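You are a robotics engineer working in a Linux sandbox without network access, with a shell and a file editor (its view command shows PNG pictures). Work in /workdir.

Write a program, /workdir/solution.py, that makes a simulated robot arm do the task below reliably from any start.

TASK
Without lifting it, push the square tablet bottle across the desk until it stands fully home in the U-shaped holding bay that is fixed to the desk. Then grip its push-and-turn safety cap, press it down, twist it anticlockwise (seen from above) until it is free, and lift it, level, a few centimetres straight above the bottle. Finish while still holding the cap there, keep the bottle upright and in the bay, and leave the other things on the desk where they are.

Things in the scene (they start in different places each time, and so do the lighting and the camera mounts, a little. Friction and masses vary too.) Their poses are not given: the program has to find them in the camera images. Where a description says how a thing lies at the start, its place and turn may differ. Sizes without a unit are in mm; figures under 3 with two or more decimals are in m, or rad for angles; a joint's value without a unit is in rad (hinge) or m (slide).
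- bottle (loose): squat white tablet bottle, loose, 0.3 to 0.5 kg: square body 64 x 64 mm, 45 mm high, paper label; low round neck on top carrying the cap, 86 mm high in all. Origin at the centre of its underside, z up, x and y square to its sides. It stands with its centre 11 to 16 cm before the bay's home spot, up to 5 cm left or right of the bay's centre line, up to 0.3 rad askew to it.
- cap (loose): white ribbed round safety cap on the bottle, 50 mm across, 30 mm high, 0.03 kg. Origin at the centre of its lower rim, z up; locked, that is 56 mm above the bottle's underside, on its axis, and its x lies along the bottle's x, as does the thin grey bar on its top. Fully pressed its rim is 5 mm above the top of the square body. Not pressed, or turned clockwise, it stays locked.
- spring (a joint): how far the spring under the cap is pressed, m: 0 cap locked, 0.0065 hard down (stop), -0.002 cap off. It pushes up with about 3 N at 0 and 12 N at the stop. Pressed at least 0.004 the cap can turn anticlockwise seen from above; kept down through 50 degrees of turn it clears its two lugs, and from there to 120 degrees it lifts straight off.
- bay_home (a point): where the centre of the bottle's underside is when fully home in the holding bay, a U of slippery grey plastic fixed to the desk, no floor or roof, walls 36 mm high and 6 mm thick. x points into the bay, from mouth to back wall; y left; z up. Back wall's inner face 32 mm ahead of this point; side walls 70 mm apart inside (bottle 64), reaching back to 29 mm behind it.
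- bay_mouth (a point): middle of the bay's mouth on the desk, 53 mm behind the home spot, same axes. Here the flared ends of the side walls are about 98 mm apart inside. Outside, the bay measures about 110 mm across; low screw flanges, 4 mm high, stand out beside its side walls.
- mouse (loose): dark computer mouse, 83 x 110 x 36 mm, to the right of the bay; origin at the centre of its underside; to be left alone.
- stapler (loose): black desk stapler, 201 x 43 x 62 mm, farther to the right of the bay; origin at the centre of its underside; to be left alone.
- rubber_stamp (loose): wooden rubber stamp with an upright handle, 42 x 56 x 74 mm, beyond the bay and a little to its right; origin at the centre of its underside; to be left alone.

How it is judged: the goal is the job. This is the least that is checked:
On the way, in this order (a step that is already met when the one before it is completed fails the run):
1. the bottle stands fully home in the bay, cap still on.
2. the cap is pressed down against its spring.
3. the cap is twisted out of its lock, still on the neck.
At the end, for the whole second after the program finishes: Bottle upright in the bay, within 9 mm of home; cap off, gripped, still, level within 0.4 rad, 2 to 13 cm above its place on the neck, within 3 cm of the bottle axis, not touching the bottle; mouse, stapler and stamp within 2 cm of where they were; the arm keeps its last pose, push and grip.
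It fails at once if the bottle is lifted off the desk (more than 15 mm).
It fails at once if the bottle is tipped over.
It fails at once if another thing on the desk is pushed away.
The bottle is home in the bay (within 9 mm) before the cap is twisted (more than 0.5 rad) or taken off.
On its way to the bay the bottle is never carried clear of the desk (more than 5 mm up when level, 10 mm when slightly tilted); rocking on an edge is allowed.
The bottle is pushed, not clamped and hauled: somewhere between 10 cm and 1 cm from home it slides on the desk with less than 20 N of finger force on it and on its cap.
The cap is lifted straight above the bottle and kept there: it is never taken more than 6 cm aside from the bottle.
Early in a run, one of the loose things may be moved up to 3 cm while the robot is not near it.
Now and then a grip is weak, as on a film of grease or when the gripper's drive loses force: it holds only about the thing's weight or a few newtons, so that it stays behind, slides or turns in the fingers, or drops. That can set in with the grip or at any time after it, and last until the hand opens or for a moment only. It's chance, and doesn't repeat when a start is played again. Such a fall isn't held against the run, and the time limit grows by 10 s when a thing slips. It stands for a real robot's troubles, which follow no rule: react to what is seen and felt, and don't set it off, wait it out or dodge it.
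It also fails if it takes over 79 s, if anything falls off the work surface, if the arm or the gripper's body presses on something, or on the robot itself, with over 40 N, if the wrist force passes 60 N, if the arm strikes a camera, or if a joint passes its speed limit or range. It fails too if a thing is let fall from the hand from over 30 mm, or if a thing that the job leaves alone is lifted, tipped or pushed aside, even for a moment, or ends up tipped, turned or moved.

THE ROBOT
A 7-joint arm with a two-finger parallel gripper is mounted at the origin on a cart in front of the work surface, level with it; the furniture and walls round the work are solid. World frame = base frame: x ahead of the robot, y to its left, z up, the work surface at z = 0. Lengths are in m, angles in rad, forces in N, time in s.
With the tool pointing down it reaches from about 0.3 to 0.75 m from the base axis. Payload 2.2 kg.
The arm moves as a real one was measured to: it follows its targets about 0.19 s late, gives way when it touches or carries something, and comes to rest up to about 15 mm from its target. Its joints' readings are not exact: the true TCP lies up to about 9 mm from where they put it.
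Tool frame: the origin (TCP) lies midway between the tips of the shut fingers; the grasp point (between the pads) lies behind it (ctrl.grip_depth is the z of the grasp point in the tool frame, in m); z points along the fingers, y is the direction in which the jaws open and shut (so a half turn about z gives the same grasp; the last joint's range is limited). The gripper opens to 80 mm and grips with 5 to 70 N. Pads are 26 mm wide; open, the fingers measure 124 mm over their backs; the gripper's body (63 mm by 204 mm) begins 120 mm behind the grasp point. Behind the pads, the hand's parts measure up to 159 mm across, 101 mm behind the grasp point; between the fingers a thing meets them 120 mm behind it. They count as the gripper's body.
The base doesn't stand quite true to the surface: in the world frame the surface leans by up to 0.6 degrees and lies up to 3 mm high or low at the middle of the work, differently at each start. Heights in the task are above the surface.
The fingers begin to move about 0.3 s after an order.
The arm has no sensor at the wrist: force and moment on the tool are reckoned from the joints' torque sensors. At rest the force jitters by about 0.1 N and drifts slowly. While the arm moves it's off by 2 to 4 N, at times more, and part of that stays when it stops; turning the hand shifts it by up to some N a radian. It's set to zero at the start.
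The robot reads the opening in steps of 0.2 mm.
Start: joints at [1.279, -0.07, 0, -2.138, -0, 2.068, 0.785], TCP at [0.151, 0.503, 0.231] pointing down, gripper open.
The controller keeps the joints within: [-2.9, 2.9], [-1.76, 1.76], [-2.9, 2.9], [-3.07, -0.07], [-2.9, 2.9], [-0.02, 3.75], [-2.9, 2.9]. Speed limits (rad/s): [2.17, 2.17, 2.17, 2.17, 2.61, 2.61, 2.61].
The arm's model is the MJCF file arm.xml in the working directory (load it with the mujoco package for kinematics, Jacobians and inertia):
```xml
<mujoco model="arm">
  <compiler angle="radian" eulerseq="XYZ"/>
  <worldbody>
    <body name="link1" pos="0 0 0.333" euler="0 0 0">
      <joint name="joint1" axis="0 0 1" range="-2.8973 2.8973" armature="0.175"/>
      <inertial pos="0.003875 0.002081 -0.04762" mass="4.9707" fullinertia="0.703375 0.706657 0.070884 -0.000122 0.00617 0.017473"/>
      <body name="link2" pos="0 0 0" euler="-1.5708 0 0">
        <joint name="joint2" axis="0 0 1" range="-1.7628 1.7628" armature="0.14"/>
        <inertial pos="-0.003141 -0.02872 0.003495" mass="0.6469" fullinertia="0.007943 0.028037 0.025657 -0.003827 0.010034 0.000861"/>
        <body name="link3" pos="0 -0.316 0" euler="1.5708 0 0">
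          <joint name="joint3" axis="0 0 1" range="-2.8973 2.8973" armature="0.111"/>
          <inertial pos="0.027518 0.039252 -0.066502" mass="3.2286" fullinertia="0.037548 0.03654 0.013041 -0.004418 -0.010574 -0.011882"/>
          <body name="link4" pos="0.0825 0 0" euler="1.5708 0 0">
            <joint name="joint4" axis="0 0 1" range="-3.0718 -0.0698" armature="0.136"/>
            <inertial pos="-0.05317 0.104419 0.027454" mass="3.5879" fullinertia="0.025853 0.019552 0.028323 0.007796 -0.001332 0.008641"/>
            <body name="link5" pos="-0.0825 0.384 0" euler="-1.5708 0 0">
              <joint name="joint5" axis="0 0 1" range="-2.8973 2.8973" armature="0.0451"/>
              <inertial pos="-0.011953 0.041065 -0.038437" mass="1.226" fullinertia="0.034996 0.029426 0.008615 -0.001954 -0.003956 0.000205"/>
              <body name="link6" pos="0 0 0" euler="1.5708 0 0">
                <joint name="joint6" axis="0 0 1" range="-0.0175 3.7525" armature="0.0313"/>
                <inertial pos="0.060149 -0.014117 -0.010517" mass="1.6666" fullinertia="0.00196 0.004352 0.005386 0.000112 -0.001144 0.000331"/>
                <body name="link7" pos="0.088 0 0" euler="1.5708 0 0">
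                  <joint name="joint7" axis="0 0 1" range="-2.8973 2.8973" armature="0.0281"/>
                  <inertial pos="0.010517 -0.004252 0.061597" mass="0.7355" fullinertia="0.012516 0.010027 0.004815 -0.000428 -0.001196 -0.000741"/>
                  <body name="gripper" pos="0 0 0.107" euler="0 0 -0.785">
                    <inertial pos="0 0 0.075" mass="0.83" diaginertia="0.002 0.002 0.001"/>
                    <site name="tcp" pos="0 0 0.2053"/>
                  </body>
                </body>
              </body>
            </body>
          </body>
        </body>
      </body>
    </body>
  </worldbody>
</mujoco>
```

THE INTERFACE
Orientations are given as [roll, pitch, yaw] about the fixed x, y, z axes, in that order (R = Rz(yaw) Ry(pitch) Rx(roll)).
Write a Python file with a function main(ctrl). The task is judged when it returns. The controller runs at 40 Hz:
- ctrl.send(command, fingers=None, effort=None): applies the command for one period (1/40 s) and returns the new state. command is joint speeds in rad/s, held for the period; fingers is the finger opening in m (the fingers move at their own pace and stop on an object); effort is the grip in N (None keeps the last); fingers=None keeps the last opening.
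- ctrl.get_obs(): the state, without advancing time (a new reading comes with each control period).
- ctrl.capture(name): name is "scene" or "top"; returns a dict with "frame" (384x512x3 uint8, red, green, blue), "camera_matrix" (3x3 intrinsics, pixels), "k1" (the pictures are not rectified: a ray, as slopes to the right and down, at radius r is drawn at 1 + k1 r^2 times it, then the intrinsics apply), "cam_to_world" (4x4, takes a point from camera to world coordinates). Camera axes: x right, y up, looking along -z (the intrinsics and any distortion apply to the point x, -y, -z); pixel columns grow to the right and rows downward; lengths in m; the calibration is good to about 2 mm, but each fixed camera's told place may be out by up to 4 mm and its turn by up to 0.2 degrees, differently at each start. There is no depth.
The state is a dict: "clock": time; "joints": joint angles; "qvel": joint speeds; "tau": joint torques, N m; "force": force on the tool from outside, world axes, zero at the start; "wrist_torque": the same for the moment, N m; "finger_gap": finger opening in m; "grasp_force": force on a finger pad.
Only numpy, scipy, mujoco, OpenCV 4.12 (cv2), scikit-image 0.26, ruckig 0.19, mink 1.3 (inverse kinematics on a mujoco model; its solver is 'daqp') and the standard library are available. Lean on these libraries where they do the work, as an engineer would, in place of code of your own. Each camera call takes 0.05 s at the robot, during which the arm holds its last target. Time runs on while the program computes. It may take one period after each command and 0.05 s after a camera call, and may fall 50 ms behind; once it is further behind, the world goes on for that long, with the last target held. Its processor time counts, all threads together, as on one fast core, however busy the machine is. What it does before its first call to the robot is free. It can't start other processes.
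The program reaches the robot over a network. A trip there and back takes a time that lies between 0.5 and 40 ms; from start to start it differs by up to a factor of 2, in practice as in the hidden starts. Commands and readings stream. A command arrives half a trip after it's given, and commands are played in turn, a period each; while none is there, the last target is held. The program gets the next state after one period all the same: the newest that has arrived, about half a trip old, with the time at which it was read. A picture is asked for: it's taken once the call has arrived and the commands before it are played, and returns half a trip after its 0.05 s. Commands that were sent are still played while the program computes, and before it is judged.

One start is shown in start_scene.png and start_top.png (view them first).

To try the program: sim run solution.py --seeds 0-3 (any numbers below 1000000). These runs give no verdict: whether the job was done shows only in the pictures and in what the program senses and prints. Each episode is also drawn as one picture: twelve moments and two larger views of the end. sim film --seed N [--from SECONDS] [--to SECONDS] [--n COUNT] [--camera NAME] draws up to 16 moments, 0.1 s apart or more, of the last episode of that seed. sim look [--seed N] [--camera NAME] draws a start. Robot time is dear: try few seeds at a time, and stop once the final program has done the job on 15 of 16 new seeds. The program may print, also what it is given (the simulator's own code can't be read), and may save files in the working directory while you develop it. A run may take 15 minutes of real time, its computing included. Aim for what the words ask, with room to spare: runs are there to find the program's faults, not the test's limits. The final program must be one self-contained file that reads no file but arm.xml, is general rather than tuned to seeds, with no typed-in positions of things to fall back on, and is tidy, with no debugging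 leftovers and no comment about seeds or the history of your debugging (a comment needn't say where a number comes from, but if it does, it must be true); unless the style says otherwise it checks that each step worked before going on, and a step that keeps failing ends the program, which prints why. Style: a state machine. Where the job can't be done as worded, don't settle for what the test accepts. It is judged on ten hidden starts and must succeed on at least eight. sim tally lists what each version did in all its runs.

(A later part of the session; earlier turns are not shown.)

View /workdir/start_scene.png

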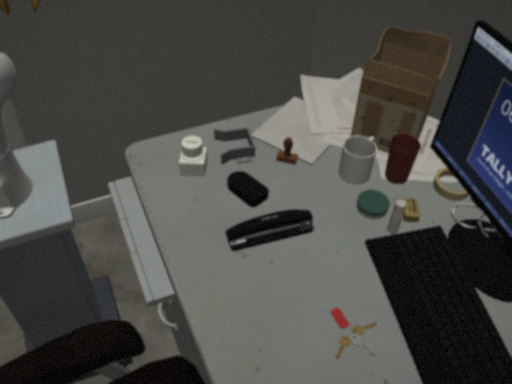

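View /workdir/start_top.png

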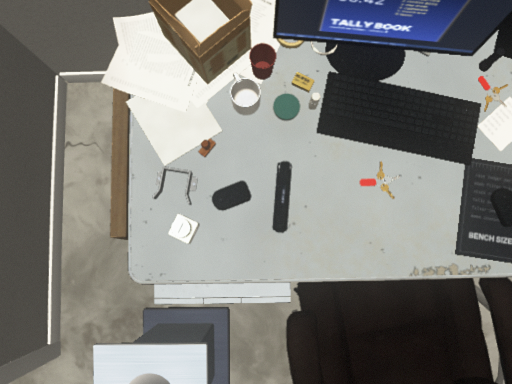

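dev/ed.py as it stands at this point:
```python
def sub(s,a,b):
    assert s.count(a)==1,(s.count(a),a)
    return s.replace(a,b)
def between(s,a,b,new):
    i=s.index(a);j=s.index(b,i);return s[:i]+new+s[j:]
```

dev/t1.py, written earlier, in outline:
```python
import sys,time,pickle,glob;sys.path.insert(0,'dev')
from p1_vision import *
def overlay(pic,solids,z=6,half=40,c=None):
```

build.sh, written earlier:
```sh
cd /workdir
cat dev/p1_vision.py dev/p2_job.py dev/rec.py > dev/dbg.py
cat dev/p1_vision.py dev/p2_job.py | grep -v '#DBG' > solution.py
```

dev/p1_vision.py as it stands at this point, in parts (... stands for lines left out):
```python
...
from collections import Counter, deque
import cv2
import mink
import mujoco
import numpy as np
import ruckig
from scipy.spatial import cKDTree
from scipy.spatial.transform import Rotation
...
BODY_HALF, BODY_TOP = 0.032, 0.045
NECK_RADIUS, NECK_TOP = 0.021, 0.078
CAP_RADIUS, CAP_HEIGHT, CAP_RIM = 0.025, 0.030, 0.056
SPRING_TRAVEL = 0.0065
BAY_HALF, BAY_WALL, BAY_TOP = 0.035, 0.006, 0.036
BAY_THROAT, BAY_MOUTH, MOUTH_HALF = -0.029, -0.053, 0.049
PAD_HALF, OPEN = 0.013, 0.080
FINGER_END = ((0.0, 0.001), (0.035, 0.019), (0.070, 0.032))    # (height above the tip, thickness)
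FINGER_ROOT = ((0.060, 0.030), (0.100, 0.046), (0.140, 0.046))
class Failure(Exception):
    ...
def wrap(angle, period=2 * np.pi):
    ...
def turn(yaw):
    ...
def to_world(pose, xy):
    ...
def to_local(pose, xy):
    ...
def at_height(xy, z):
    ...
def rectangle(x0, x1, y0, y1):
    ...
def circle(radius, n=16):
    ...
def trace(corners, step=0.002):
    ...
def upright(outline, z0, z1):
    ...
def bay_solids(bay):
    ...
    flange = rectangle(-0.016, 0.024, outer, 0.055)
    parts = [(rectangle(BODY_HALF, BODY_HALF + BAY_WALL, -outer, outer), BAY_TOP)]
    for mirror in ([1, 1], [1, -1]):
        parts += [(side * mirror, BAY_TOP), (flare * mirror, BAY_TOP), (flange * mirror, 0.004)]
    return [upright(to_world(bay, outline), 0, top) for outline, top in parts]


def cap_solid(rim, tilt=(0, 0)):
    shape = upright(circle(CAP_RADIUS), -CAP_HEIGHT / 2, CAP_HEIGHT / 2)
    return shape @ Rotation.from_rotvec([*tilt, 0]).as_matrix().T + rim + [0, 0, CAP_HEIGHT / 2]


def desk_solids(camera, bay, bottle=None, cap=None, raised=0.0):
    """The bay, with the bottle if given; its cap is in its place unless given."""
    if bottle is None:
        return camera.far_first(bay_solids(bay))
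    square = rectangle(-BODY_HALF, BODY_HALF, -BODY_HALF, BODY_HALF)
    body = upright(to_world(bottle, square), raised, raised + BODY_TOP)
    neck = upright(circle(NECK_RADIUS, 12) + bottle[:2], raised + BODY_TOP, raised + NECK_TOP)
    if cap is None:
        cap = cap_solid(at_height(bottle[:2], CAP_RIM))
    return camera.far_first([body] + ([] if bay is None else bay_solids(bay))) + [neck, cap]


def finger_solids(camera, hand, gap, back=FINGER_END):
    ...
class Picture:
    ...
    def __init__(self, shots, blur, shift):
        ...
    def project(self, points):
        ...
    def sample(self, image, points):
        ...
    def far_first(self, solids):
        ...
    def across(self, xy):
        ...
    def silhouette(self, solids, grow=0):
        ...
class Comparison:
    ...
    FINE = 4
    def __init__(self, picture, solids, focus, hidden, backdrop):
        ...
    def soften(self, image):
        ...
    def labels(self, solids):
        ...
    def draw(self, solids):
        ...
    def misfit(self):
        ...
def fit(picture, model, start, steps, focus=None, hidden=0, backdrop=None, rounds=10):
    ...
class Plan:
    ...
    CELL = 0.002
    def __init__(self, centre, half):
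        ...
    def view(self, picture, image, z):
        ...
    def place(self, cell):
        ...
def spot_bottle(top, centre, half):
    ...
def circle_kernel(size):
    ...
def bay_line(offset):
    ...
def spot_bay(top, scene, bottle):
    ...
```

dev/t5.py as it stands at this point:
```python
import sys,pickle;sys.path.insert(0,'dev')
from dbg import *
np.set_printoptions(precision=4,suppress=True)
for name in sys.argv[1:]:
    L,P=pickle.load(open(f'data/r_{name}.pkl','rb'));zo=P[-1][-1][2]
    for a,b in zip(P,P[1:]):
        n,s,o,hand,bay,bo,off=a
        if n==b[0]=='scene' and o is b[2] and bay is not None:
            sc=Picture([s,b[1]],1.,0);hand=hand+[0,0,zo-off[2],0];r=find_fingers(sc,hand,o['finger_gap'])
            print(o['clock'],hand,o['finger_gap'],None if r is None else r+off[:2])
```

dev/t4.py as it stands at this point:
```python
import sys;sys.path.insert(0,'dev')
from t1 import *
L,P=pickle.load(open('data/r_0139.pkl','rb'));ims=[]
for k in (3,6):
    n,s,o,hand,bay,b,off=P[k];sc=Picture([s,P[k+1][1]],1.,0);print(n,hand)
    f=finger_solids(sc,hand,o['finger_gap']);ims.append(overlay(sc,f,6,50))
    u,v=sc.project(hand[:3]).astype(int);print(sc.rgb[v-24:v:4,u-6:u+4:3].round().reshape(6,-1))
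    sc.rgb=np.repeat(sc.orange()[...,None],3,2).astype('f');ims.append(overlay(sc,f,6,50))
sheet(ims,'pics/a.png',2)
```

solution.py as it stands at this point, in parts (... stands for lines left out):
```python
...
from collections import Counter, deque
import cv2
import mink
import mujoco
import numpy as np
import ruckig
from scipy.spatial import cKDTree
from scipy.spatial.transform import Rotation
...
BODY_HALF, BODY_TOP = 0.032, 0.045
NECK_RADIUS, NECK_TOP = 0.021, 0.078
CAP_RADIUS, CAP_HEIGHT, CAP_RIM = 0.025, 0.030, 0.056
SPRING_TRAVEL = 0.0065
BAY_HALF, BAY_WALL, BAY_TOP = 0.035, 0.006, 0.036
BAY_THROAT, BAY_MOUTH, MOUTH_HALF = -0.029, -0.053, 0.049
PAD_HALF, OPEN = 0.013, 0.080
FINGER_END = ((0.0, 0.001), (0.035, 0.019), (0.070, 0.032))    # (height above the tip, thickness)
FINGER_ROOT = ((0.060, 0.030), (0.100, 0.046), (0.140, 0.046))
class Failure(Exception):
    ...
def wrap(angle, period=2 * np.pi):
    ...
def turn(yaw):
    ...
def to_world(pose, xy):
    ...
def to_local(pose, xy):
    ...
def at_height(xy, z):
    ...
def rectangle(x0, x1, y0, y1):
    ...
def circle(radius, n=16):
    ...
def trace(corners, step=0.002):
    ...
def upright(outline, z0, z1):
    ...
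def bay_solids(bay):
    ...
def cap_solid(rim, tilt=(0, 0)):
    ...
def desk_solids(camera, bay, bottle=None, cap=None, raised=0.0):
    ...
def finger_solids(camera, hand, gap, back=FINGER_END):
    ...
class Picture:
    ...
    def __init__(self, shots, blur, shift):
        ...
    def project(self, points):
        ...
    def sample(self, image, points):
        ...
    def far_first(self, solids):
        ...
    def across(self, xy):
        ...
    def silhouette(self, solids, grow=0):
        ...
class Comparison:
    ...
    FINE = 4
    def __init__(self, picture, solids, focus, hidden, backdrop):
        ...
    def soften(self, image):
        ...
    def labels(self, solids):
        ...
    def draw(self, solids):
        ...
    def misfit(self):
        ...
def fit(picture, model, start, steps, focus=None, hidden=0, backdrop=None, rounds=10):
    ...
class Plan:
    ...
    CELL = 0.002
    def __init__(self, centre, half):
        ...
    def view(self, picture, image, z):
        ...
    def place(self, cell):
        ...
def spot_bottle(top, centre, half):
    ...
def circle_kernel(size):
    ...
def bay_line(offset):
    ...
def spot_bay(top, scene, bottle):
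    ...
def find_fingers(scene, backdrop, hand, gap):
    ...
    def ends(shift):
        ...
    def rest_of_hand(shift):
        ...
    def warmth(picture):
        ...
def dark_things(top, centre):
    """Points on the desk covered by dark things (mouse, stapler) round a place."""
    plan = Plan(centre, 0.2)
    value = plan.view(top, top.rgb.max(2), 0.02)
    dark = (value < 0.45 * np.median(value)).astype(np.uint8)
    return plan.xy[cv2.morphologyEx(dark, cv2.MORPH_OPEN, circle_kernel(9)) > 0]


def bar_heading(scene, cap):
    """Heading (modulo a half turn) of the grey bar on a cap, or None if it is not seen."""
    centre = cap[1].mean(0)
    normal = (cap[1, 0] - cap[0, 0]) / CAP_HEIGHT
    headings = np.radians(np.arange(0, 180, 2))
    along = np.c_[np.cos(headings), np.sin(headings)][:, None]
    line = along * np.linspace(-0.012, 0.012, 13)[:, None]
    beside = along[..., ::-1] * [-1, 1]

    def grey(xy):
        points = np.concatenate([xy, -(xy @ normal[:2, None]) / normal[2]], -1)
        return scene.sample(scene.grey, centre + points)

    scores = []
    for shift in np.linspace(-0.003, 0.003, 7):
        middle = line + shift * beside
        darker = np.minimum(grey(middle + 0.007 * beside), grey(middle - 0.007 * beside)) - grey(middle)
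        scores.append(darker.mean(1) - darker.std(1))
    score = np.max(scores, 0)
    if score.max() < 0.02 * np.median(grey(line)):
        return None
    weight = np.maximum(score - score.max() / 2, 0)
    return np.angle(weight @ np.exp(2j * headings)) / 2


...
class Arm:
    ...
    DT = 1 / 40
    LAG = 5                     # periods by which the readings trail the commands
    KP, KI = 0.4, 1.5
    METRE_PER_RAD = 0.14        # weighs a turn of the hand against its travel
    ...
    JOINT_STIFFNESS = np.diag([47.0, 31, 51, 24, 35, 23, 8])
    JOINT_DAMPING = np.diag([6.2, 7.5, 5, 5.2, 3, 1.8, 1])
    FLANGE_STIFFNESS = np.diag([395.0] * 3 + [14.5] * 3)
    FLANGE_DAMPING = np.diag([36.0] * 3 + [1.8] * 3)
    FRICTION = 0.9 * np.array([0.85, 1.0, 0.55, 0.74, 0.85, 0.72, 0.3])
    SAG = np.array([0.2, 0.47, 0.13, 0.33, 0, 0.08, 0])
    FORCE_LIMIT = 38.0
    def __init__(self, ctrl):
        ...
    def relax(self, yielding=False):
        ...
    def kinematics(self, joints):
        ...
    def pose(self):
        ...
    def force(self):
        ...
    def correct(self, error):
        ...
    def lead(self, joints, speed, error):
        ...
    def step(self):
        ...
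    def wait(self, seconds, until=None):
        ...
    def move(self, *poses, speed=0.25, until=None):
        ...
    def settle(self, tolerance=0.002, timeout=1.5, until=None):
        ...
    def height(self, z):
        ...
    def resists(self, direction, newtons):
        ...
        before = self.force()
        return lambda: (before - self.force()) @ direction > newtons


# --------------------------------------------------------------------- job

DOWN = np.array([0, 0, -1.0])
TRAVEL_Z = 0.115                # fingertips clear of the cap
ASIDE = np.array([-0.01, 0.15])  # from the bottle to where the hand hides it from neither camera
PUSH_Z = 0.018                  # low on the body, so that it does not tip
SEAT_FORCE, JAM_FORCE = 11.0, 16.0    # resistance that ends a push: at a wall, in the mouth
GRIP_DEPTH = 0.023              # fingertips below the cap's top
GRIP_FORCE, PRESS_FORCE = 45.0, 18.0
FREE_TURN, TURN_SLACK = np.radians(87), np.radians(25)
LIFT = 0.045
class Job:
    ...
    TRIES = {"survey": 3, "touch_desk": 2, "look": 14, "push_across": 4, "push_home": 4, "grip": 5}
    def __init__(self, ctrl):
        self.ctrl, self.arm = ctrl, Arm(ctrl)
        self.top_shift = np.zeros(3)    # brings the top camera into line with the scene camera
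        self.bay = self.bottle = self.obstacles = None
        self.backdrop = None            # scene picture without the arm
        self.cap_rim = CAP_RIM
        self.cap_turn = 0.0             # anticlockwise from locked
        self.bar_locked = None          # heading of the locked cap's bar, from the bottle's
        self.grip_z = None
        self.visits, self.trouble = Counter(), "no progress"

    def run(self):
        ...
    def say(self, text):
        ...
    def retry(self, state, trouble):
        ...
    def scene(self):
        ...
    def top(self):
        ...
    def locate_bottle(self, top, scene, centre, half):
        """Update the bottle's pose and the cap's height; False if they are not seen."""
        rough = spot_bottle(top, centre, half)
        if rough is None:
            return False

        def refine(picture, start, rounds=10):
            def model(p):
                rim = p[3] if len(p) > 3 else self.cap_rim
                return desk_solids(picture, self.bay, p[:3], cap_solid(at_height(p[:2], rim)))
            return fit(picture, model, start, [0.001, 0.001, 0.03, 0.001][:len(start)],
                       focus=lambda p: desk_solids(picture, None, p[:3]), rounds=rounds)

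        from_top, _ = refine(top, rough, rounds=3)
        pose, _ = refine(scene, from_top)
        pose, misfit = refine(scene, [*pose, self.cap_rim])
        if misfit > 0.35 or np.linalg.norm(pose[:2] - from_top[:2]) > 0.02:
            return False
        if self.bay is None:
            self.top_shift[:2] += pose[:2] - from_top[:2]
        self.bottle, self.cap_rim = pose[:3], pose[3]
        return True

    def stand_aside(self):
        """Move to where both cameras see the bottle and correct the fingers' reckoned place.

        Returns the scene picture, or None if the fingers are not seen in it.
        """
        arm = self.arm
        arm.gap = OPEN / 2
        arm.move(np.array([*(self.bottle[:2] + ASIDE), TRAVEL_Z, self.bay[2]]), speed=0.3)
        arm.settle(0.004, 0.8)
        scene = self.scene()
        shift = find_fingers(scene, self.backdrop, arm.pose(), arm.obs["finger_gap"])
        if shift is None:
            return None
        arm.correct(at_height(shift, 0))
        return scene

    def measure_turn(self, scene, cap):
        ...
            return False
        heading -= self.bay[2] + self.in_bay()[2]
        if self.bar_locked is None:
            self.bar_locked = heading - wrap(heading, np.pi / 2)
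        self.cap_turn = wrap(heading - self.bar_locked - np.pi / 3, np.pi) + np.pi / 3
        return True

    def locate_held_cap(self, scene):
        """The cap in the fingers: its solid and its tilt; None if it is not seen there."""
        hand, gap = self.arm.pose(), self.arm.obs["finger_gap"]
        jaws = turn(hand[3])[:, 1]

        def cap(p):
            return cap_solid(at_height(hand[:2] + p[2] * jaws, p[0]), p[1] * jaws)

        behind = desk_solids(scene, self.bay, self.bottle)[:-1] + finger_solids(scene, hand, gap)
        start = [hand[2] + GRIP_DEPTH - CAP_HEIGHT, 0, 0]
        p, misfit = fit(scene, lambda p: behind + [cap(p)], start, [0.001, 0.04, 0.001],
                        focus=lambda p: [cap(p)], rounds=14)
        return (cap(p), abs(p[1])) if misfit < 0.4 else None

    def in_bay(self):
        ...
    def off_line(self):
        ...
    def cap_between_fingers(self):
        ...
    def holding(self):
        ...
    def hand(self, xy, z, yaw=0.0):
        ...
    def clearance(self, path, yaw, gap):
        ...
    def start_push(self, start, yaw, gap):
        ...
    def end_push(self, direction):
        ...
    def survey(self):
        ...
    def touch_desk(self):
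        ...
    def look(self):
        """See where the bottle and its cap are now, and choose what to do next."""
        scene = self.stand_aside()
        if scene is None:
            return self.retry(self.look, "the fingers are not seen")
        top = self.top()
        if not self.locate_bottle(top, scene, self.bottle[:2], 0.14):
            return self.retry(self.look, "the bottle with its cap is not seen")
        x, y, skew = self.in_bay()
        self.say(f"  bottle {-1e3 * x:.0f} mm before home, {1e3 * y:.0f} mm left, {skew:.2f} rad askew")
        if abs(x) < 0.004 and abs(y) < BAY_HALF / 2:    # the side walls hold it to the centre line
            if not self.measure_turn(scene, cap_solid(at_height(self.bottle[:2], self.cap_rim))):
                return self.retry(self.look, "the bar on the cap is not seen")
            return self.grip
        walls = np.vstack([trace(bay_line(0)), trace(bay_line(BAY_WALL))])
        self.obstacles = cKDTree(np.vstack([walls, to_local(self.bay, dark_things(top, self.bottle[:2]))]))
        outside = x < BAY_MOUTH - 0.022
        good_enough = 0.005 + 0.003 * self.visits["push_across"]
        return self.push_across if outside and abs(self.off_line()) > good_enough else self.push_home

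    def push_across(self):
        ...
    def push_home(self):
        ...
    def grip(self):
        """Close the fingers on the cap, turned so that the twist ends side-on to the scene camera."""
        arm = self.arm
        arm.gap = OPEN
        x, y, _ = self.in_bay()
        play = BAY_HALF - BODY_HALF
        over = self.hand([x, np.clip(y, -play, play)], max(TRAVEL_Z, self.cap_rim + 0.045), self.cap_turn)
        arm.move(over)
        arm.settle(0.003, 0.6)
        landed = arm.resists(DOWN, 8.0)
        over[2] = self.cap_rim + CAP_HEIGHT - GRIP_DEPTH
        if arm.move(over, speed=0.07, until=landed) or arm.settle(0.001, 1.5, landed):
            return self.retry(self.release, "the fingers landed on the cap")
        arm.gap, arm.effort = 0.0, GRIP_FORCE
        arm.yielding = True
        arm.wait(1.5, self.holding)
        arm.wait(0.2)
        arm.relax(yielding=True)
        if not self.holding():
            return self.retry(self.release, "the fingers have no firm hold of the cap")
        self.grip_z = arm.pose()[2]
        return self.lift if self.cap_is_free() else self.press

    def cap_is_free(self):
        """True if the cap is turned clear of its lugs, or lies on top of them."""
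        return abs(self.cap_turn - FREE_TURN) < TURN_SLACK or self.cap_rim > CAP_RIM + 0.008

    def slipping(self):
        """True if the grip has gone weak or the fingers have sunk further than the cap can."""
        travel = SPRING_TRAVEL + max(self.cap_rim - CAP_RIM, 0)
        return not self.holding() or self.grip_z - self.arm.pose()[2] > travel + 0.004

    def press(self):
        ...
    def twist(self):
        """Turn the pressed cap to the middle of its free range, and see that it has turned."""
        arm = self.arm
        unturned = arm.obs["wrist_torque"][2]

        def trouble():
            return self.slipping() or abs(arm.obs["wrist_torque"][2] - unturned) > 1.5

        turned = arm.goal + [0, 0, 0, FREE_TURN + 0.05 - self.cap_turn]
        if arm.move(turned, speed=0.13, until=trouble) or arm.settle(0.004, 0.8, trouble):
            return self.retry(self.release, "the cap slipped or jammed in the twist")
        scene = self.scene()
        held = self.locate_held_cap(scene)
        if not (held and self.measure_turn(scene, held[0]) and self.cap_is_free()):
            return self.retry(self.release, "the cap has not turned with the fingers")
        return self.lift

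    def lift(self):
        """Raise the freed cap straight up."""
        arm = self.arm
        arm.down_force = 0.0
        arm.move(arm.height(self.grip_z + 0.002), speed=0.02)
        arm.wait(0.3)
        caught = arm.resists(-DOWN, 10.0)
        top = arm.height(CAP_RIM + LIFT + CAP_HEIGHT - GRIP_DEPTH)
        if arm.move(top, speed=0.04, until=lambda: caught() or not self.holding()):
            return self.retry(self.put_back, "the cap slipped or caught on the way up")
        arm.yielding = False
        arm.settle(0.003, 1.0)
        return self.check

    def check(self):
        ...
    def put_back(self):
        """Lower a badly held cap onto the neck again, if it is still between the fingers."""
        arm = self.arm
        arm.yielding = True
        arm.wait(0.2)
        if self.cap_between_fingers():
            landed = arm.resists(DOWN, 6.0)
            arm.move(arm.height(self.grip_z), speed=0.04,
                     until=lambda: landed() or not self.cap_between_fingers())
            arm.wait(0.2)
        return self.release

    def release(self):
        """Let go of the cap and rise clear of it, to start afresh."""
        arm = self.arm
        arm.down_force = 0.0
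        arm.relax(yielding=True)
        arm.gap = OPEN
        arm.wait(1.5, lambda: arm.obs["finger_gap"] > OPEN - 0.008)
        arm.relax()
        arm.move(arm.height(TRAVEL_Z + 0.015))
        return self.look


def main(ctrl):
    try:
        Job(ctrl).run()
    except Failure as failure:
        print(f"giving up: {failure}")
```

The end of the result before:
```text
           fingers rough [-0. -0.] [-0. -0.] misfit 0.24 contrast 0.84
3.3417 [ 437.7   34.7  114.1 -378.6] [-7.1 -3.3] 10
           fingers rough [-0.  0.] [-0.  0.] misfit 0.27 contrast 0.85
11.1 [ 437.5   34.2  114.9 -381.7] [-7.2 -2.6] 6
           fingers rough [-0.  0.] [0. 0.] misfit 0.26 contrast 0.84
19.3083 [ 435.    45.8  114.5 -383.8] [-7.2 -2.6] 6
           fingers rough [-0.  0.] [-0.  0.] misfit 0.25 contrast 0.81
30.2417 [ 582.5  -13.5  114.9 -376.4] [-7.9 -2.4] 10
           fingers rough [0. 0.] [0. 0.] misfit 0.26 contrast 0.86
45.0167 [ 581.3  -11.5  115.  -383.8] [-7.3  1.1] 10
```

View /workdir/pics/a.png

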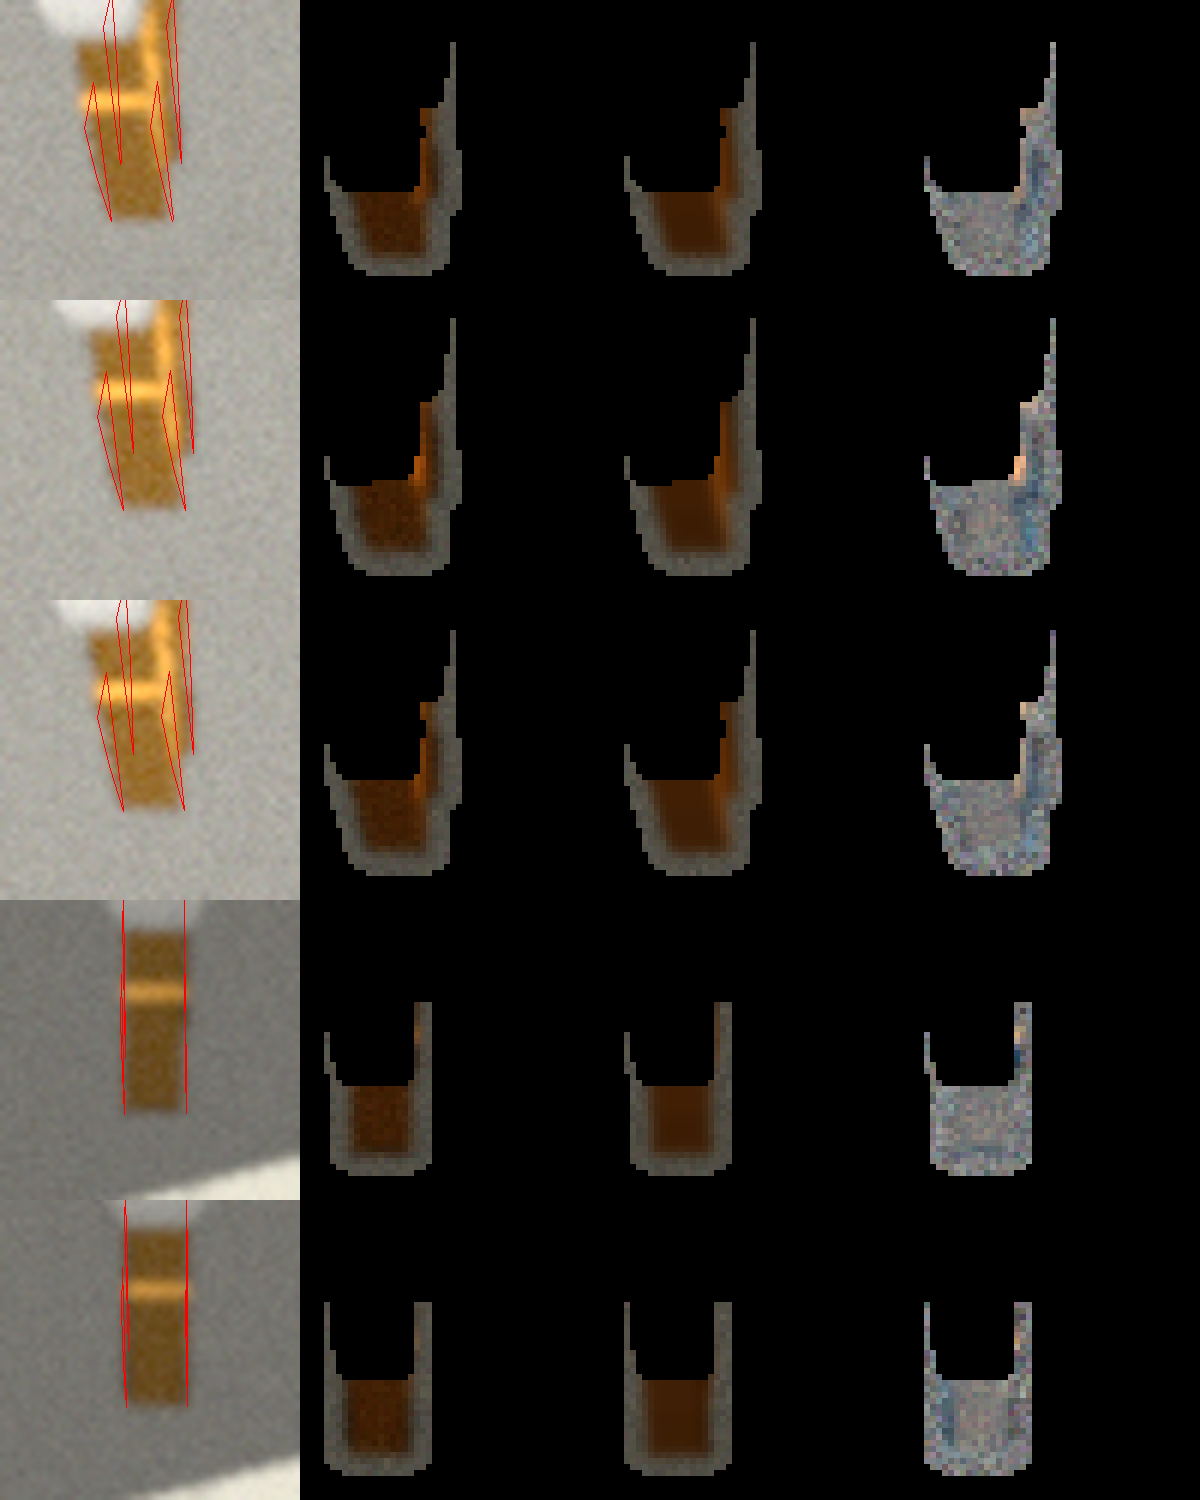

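```bash
cd /workdir; python - <<'E'
import sys;sys.path.insert(0,'dev')
from ed import *
v=open('dev/p1_vision.py').read()
v=sub(v,'''def cap_solid(rim, tilt=(0, 0)):
    shape = upright(circle(CAP_RADIUS), -CAP_HEIGHT / 2, CAP_HEIGHT / 2)
    return shape @ Rotation.from_rotvec([*tilt, 0]).as_matrix().T + rim + [0, 0, CAP_HEIGHT / 2]
''','''def cap_solid(rim, tilt=(0, 0)):
    """The cap, from the centre of its rim and its tilt (a level rotation vector)."""
    shape = upright(circle(CAP_RADIUS), 0, CAP_HEIGHT)
    return shape @ Rotation.from_rotvec([*tilt, 0]).as_matrix().T + rim


def cap_axis(cap):
    return (cap[1, 0] - cap[0, 0]) / CAP_HEIGHT
''')
v=sub(v,'def desk_solids(camera, bay, bottle=None, cap=None, raised=0.0):','def desk_solids(camera, bay, bottle=None, cap=None):')
v=sub(v,'raised, raised + BODY_TOP)','0, BODY_TOP)');v=sub(v,'raised + BODY_TOP, raised + NECK_TOP','BODY_TOP, NECK_TOP')
v=sub(v,'''    """The bay, with the bottle if given; its cap is in its place unless given."""''','''    """The bay or the bottle or both. The cap, drawn last, is in its place unless given."""''')
open('dev/p1_vision.py','w').write(v)
s=open('dev/p2_job.py').read()
s=sub(s,'normal = (cap[1, 0] - cap[0, 0]) / CAP_HEIGHT','normal = cap_axis(cap)')
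s=sub(s,'def bar_heading','''def find_loose_cap(scene, bay, bottle):
    """The solid of a cap that lies somehow on the neck, or None if none is seen there."""
    behind = desk_solids(scene, bay, bottle)[:-1]
    across = scene.across(bottle[:2])
    space = [upright(circle(CAP_RADIUS + 0.012) + bottle[:2], CAP_RIM, NECK_TOP + CAP_HEIGHT)]

    def model(p):
        return behind + [cap_solid(at_height(bottle[:2] + p[1] * across, p[0]), p[2:])]

    starts = [[rim, 0, *tilt] for rim in np.linspace(CAP_RIM, NECK_TOP, 4)
              for tilt in [(0, 0), *circle(0.35, 6)]]
    starts.sort(key=lambda p: Comparison(scene, model(p), space, 0, None).misfit())
    fits = [fit(scene, model, p, [0.001, 0.001, 0.04, 0.04], focus=lambda p: space) for p in starts[:3]]
    p, misfit = min(fits, key=lambda result: result[1])
    print("           loose", [(f[0].round(3), round(f[1], 2)) for f in fits])  #DBG
    cap = model(p)[-1]
    return cap if misfit < 0.4 and bar_heading(scene, cap) is not None else None


def bar_heading''')
s=sub(s,'TRAVEL_Z = 0.115 ','TRAVEL_Z = 0.120 ')
s=sub(s,'''        arm.move(np.array([*(self.bottle[:2] + ASIDE), TRAVEL_Z, self.bay[2]]), speed=0.3)
''','''        # Edges that run askew to the pixel rows are located best.
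        right = self.backdrop.axes[:, 0]
        yaw = np.arctan2(right[1], right[0]) + 0.45
        arm.move(np.array([*(self.bottle[:2] + ASIDE), TRAVEL_Z, yaw]), speed=0.3)
''')
s=sub(s,'''        self.bar_locked = None ''','''        self.freed = False              # the cap has been seen turned clear of its lugs
        self.cap = None                 # its solid, as last seen on the neck
        self.bar_locked = None ''')
s=sub(s,'''        self.say(f"  turn {np''','''        self.freed |= abs(self.cap_turn - FREE_TURN) < TURN_SLACK
        self.say(f"  turn {np''')
s=between(s,'            if not self.measure_turn(scene, cap_solid','        walls = np.vstack','''            return self.grip if self.locate_cap(scene) else self.retry(self.look, "no cap is seen on the neck")
''')
s=sub(s,'''    def locate_held_cap''','''    def locate_cap(self, scene):
        """Update how the cap sits on the neck; False if it is not seen there."""
        if self.freed:
            self.cap = find_loose_cap(scene, self.bay, self.bottle)
            return self.cap is not None
        self.cap = cap_solid(at_height(self.bottle[:2], self.cap_rim))
        return self.measure_turn(scene, self.cap)

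    def locate_held_cap''')
s=between(s,'''        """Close the fingers on the cap''','        arm.move(over)\n','''        """Close the fingers on the cap, from where its twist will end with them along the bay."""
        arm, axis, centre = self.arm, cap_axis(self.cap), self.cap.mean((0, 1))
        arm.gap = OPEN
        x, y = to_local(self.bay, centre[:2])
        yaw = FREE_TURN if self.freed else self.cap_turn
        if np.hypot(*axis[:2]) > 0.15:    # jaws that shut along a cap's lean set it level
            lean = np.arctan2(axis[1], axis[0]) - self.bay[2]
            yaw += wrap(lean + np.pi / 2 - yaw, np.pi)
        else:
            y = np.clip(y, BODY_HALF - BAY_HALF, BAY_HALF - BODY_HALF)
        over = self.hand([x, y], max(TRAVEL_Z, self.cap[..., 2].max() + 0.02), yaw)
''')
s=sub(s,'over[2] = self.cap_rim + CAP_HEIGHT - GRIP_DEPTH','over[2] = centre[2] + CAP_HEIGHT / 2 - GRIP_DEPTH')
s=sub(s,'self.lift if self.cap_is_free() else','self.lift if self.freed else')
s=between(s,'    def cap_is_free','    def slipping','')
s=sub(s,'and self.cap_is_free()):','and self.freed):')
s=between(s,'        caught = arm.resists(-DOWN','        return self.check','''        arm.relax(yielding=True)
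        caught = arm.resists(-DOWN, 10.0)

        def trouble():
            on_neck = arm.pose()[2] < self.grip_z + 0.012
            return caught() or not (self.holding() if on_neck else self.cap_between_fingers())

        if arm.move(arm.height(CAP_RIM + LIFT + CAP_HEIGHT - GRIP_DEPTH), speed=0.04, until=trouble):
            return self.retry(self.put_back, "the cap slipped or caught on the way up")
        arm.yielding = False
        facing = self.bay[2] + FREE_TURN
        if abs(arm.goal[3] - facing) > 0.4:    # let the scene camera see between the fingers
            arm.move(np.append(arm.goal[:3], facing), speed=0.15)
        arm.settle(0.003, 1.0)
''')
s=sub(s,'''            arm.move(arm.height(self.grip_z), speed=0.04,
''','''            arm.move(arm.height(CAP_RIM + CAP_HEIGHT - GRIP_DEPTH), speed=0.04,
''')
s=sub(s,'arm.height(TRAVEL_Z + 0.015)','arm.height(TRAVEL_Z + 0.02)')
s=sub(s,'''        if misfit > 0.35 or''','''        if misfit > 0.4 or''')
open('dev/p2_job.py','w').write(s)
E
sh dev/build.sh
cat > dev/t13.py <<'E'
import sys,pickle,time;sys.path.insert(0,'dev')
from t1 import overlay,sheet
from dbg import *
ims=[]
for name,k in (('tilt',-4),('tilt',-7),('1017',-9)):
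    L,P=pickle.load(open(f'data/r_{name}.pkl','rb'));bay,b=P[-1][4:6];print(P[k][0],P[k][2]['clock']);sc=Picture([P[k][1],P[k-1][1]] if P[k-1][0]=='scene' else [P[k][1]],1.,0)
    t=time.process_time();c=find_loose_cap(sc,bay,b);print(time.process_time()-t,c is not None and cap_axis(c))
    ims.append(overlay(sc,[c] if c is not None else [],9,26,at_height(bay[:2],.07)))
sheet(ims,'pics/a.png')
E
OMP_NUM_THREADS=1 python dev/t13.py
```

View /workdir/pics/a.png

```text
scene 50.05
           loose [(array([0.062, 0.001, 0.149, 0.342]), 0.14), (array([0.062, 0.001, 0.147, 0.34 ]), 0.14), (array([0.062, 0.001, 0.143, 0.336]), 0.14)]
2.060357369 [ 0.3319 -0.1434  0.9324]
scene 49.3667
           loose [(array([0.063, 0.001, 0.152, 0.342]), 0.14), (array([0.062, 0.001, 0.144, 0.337]), 0.14), (array([0.062, 0.001, 0.143, 0.334]), 0.14)]
1.7129247590000003 [ 0.3268 -0.1401  0.9347]
scene 45.0167
           loose [(array([ 0.063,  0.001,  0.13 , -0.124]), 0.27), (array([ 0.062,  0.001,  0.135, -0.107]), 0.27), (array([ 0.062,  0.001,  0.139, -0.102]), 0.27)]
1.4570708479999999 [-0.1238 -0.1292  0.9839]
```

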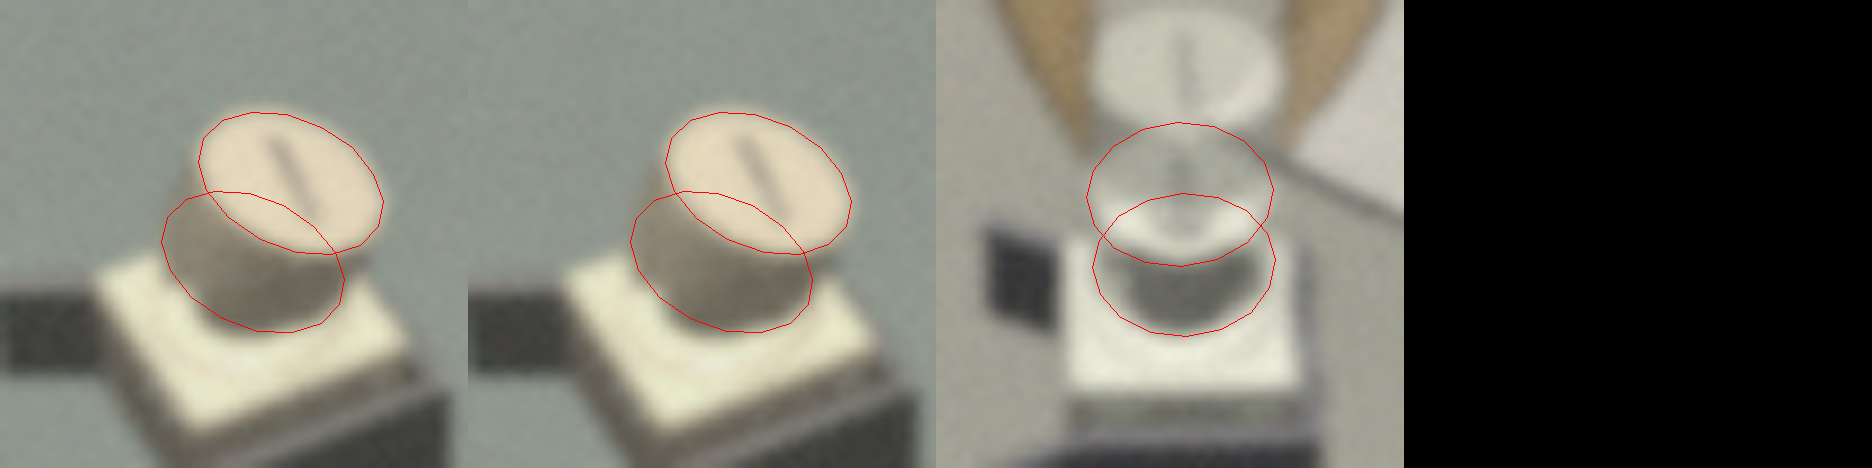

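```bash
cd /workdir; sed -i 's/for p in starts\[:3\]/for p in starts[:2]/' dev/p2_job.py; sh dev/build.sh
cat > dev/inject.py <<'E'


_get=_Rec.send
def _send(s,cmd,f=None,e=None):
    j=s.job;a=j.arm;k=int(abs(s.P[0][1]['cam_to_world'][0,3]*1e7)%1e4) if s.P else 0
    t=a.obs['clock']
    mode={1017:'weak',7917:'drop',4180:'skew'}.get(k)
    if not hasattr(s,'t0'):
        if mode=='drop' and j.visits['lift'] and a.pose()[2]>.1:s.t0=t
        if mode in('weak','skew') and j.visits['lift'] and a.pose()[2]>.092:
            s.t0=t
            if mode=='skew':a.offset[0]-=.003
    elif mode=='drop':
        if t<s.t0+.5:f=.056
    elif not j.visits['release']:e=5.
    return _get(s,cmd,f,e)
_Rec.send=_send
E
cat dev/dbg.py dev/inject.py > dev/faults.py; sim run dev/faults.py --seeds 3,7,8 | grep -v 'fingers rough\|  top \|] top'
```

```text
seed 3: ran (53.63 s, 0.59 s of it while the program computed)
  peaks (forces smoothed over 0.04 s; joint_speed as a share of its limit): {'wrist_N': 22.92, 'joint_speed': 0.74}
  printed:
      0.0 s  survey
      0.0 s    bay [ 0.5916 -0.1615 -0.375 ] rough [ 0.5902 -0.163  -0.3416] misfit 0.09
      0.0 s  touch_desk
      8.1 s    touch 0.0003
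      9.2 s  look
     11.1 s    bottle 150 mm before home, -9 mm left, -0.20 rad askew
     11.1 s  push_across
     11.1 s    room 0.0080 gap 0.03 full 0.0766
     17.4 s  look
     19.1 s    bottle 153 mm before home, 1 mm left, 0.00 rad askew
     19.1 s  push_home
     27.2 s    stopped [ 0.0014 -0.0002] force [-8.5 -0.3 -0.5]
     28.9 s  look
     30.3 s    bottle 0 mm before home, 1 mm left, 0.01 rad askew
     30.3 s    turn -1
     30.3 s  grip
     34.2 s    grip moved [-0.0009 -0.0026 -0.0008 -0.0051] gap 0.047328
     34.2 s  press
     35.4 s    pressed 0.0072 force [ 1.  -2.  16.7] rest 0.1 cmd 18.8
     35.4 s  twist
     37.7 s    held [ 0.0537 -0.0244 -0.0006] expected 0.0488 misfit 0.13
     37.7 s    turn 89
     37.7 s  lift
     40.2 s  check
     40.2 s    trouble: the cap is loose in the fingers
     40.2 s  put_back
     42.0 s  release
     43.6 s  look
     45.2 s    bottle -0 mm before home, 1 mm left, 0.00 rad askew
               loose [(array([ 0.058,  0.   , -0.   , -0.007]), 0.14), (array([ 0.058,  0.   , -0.001, -0.009]), 0.14)]
     45.2 s  grip
     49.4 s    grip moved [-0.0001 -0.0004 -0.0006  0.0044] gap 0.047328
     49.4 s  lift
     51.5 s  check
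     51.5 s    held [ 0.102  -0.0126  0.0005] expected 0.1006 misfit 0.15
     52.0 s    held [ 0.1019 -0.0092  0.0004] expected 0.1005 misfit 0.16
     52.2 s  done: the bottle is home and its cap is held above it
    data/r_1017.pkl
seed 7: ran (53.38 s, 0.7 s of it while the program computed)
  peaks (forces smoothed over 0.04 s; joint_speed as a share of its limit): {'wrist_N': 22.26, 'joint_speed': 0.68}
  printed:
      0.0 s  survey
      0.0 s    bay [ 0.6004 -0.1515 -0.7148] rough [ 0.5957 -0.1553 -0.6616] misfit 0.11
      0.0 s  touch_desk
      7.7 s    touch 0.0050
      8.8 s  look
     10.7 s    bottle 143 mm before home, 35 mm left, 0.20 rad askew
     10.7 s  push_across
     10.7 s    room 0.0080 gap 0.03 full 0.0689
     17.2 s  look
     18.6 s    bottle 147 mm before home, -3 mm left, -0.01 rad askew
     18.6 s  push_home
     26.6 s    stopped [ 0.0001 -0.001 ] force [-10.5   3.2   3.6]
     28.2 s  look
     29.6 s    bottle -1 mm before home, 0 mm left, 0.00 rad askew
     29.6 s    turn -0
     29.6 s  grip
     33.5 s    grip moved [ 0.0001 -0.0002 -0.0003 -0.0009] gap 0.047328
     33.5 s  press
     34.6 s    pressed 0.0072 force [-1.3 -3.2 19.6] rest 2.0 cmd 18.0
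     34.6 s  twist
     36.9 s    held [ 0.0495 -0.0195 -0.0003] expected 0.0501 misfit 0.16
     36.9 s    turn 92
     36.9 s  lift
     39.3 s  check
     39.3 s    held [ 0.0968 -0.0407 -0.0004] expected 0.1005 misfit 0.18
     39.8 s    trouble: the cap is loose in the fingers
     39.8 s  put_back
     40.2 s  release
     42.0 s  look
     43.5 s    bottle -2 mm before home, -1 mm left, 0.00 rad askew
               loose [(array([ 0.065, -0.001, -0.199,  0.143]), 0.16), (array([ 0.065, -0.001, -0.199,  0.148]), 0.16)]
     43.5 s  grip
     47.6 s    grip moved [ 0.0001 -0.0003 -0.0001 -0.0012] gap 0.049184
     47.6 s  lift
     51.3 s  check
     51.3 s    held [ 0.0993 -0.008   0.0012] expected 0.1010 misfit 0.27
     51.8 s    held [ 0.0994 -0.0059  0.0012] expected 0.1010 misfit 0.27
     51.9 s  done: the bottle is home and its cap is held above it
    data/r_7917.pkl
seed 8: ran (61.71 s, 4.19 s of it while the program computed)
  peaks (forces smoothed over 0.04 s; joint_speed as a share of its limit): {'wrist_N': 23.79, 'joint_speed': 0.77}
  printed:
      0.0 s  survey
      0.0 s    bay [ 0.5118 -0.2311  0.0136] rough [ 0.5065 -0.234  -0.0216] misfit 0.09
      0.0 s  touch_desk
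      8.1 s    touch 0.0015
      9.2 s  look
     11.0 s    bottle 130 mm before home, -29 mm left, -0.09 rad askew
     11.0 s  push_across
     11.0 s    room 0.0080 gap 0.03 full 0.0523
     17.9 s  look
     19.7 s    bottle 132 mm before home, 2 mm left, -0.00 rad askew
     19.7 s  push_home
     27.4 s    stopped [-0.0001  0.    ] force [-13.4   7.2   3.7]
     29.0 s  look
     30.4 s    bottle -0 mm before home, -0 mm left, -0.00 rad askew
     30.4 s    turn 1
     30.4 s  grip
     34.2 s    grip moved [ 0.     -0.0003 -0.0003 -0.0002] gap 0.047328
     34.2 s  press
     35.2 s    pressed 0.0071 force [-0.9  7.7 18.4] rest 0.7 cmd 18.0
     35.2 s  twist
     37.5 s    held [ 0.0503 -0.0067 -0.0017] expected 0.0488 misfit 0.20
     37.5 s    turn 89
     37.5 s  lift
     40.0 s  check
     40.0 s    trouble: the cap is loose in the fingers
     40.0 s  put_back
     41.3 s  release
     42.8 s  look
     44.6 s    bottle -1 mm before home, 1 mm left, -0.00 rad askew
               loose [(array([ 0.062,  0.004,  0.151, -0.169]), 0.21), (array([ 0.059, -0.   ,  0.043,  0.553]), 0.22)]
     44.6 s    trouble: no cap is seen on the neck
     44.6 s  look
     45.6 s    bottle -1 mm before home, 1 mm left, -0.00 rad askew
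               loose [(array([ 0.061,  0.004,  0.133, -0.162]), 0.21), (array([ 0.059, -0.   ,  0.03 ,  0.57 ]), 0.22)]
     45.6 s    trouble: no cap is seen on the neck
     45.6 s  look
     46.5 s    bottle -1 mm before home, 1 mm left, -0.00 rad askew
               loose [(array([ 0.062,  0.004,  0.159, -0.166]), 0.21), (array([ 0.059, -0.   ,  0.032,  0.574]), 0.22)]
     46.5 s    trouble: no cap is seen on the neck
     46.5 s  look
     47.5 s    bottle -1 mm before home, 1 mm left, -0.00 rad askew
               loose [(array([ 0.062,  0.004,  0.147, -0.158]), 0.21), (array([ 0.061,  0.011, -0.074, -0.461]), 0.19)]
     47.5 s    trouble: no cap is seen on the neck
     47.5 s  look
     48.3 s    bottle -1 mm before home, 1 mm left, -0.00 rad askew
               loose [(array([ 0.062,  0.004,  0.189, -0.146]), 0.21), (array([ 0.06 ,  0.004,  0.068, -0.135]), 0.2)]
     48.3 s    trouble: no cap is seen on the neck
     48.3 s  look
     49.1 s    bottle -1 mm before home, 1 mm left, -0.00 rad askew
               loose [(array([ 0.061,  0.004,  0.127, -0.165]), 0.21), (array([ 0.059, -0.   ,  0.053,  0.563]), 0.22)]
     49.1 s    trouble: no cap is seen on the neck
     49.1 s  look
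     50.0 s    bottle -1 mm before home, 1 mm left, -0.00 rad askew
               loose [(array([ 0.062,  0.004,  0.163, -0.167]), 0.21), (array([ 0.061,  0.008, -0.002, -0.329]), 0.19)]
     50.0 s    trouble: no cap is seen on the neck
     50.0 s  look
     50.9 s    bottle -1 mm before home, 1 mm left, -0.00 rad askew
               loose [(array([ 0.062,  0.004,  0.167, -0.141]), 0.21), (array([ 0.059, -0.   ,  0.036,  0.547]), 0.22)]
     50.9 s    trouble: no cap is seen on the neck
     50.9 s  look
     51.8 s    bottle -1 mm before home, 1 mm left, -0.00 rad askew
               loose [(array([ 0.062,  0.004,  0.152, -0.158]), 0.21), (array([ 0.061,  0.011, -0.097, -0.458]), 0.19)]
     51.8 s    trouble: no cap is seen on the neck
     51.8 s  look
     52.6 s    bottle -1 mm before home, 1 mm left, -0.00 rad askew
               loose [(array([ 0.064,  0.002,  0.334, -0.024]), 0.22), (array([ 0.059, -0.   ,  0.017,  0.576]), 0.22)]
     52.6 s  grip
     57.1 s    grip moved [-0.0038 -0.0001 -0.001  -0.0012] gap 0.050112000000000004
     57.1 s  lift
     59.6 s  check
     59.6 s    held [0.0992 0.0048 0.0007] expected 0.0982 misfit 0.35
     60.1 s    held [0.099  0.0083 0.0004] expected 0.0983 misfit 0.36
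     60.3 s  done: the bottle is home and its cap is held above it
    data/r_4180.pkl
seed 3 drawn, picture: /workdir/pics/film_28_3.png
seed 7 drawn, picture: /workdir/pics/film_28_7.png
seed 8 drawn, picture: /workdir/pics/film_28_8.png
3 run
```

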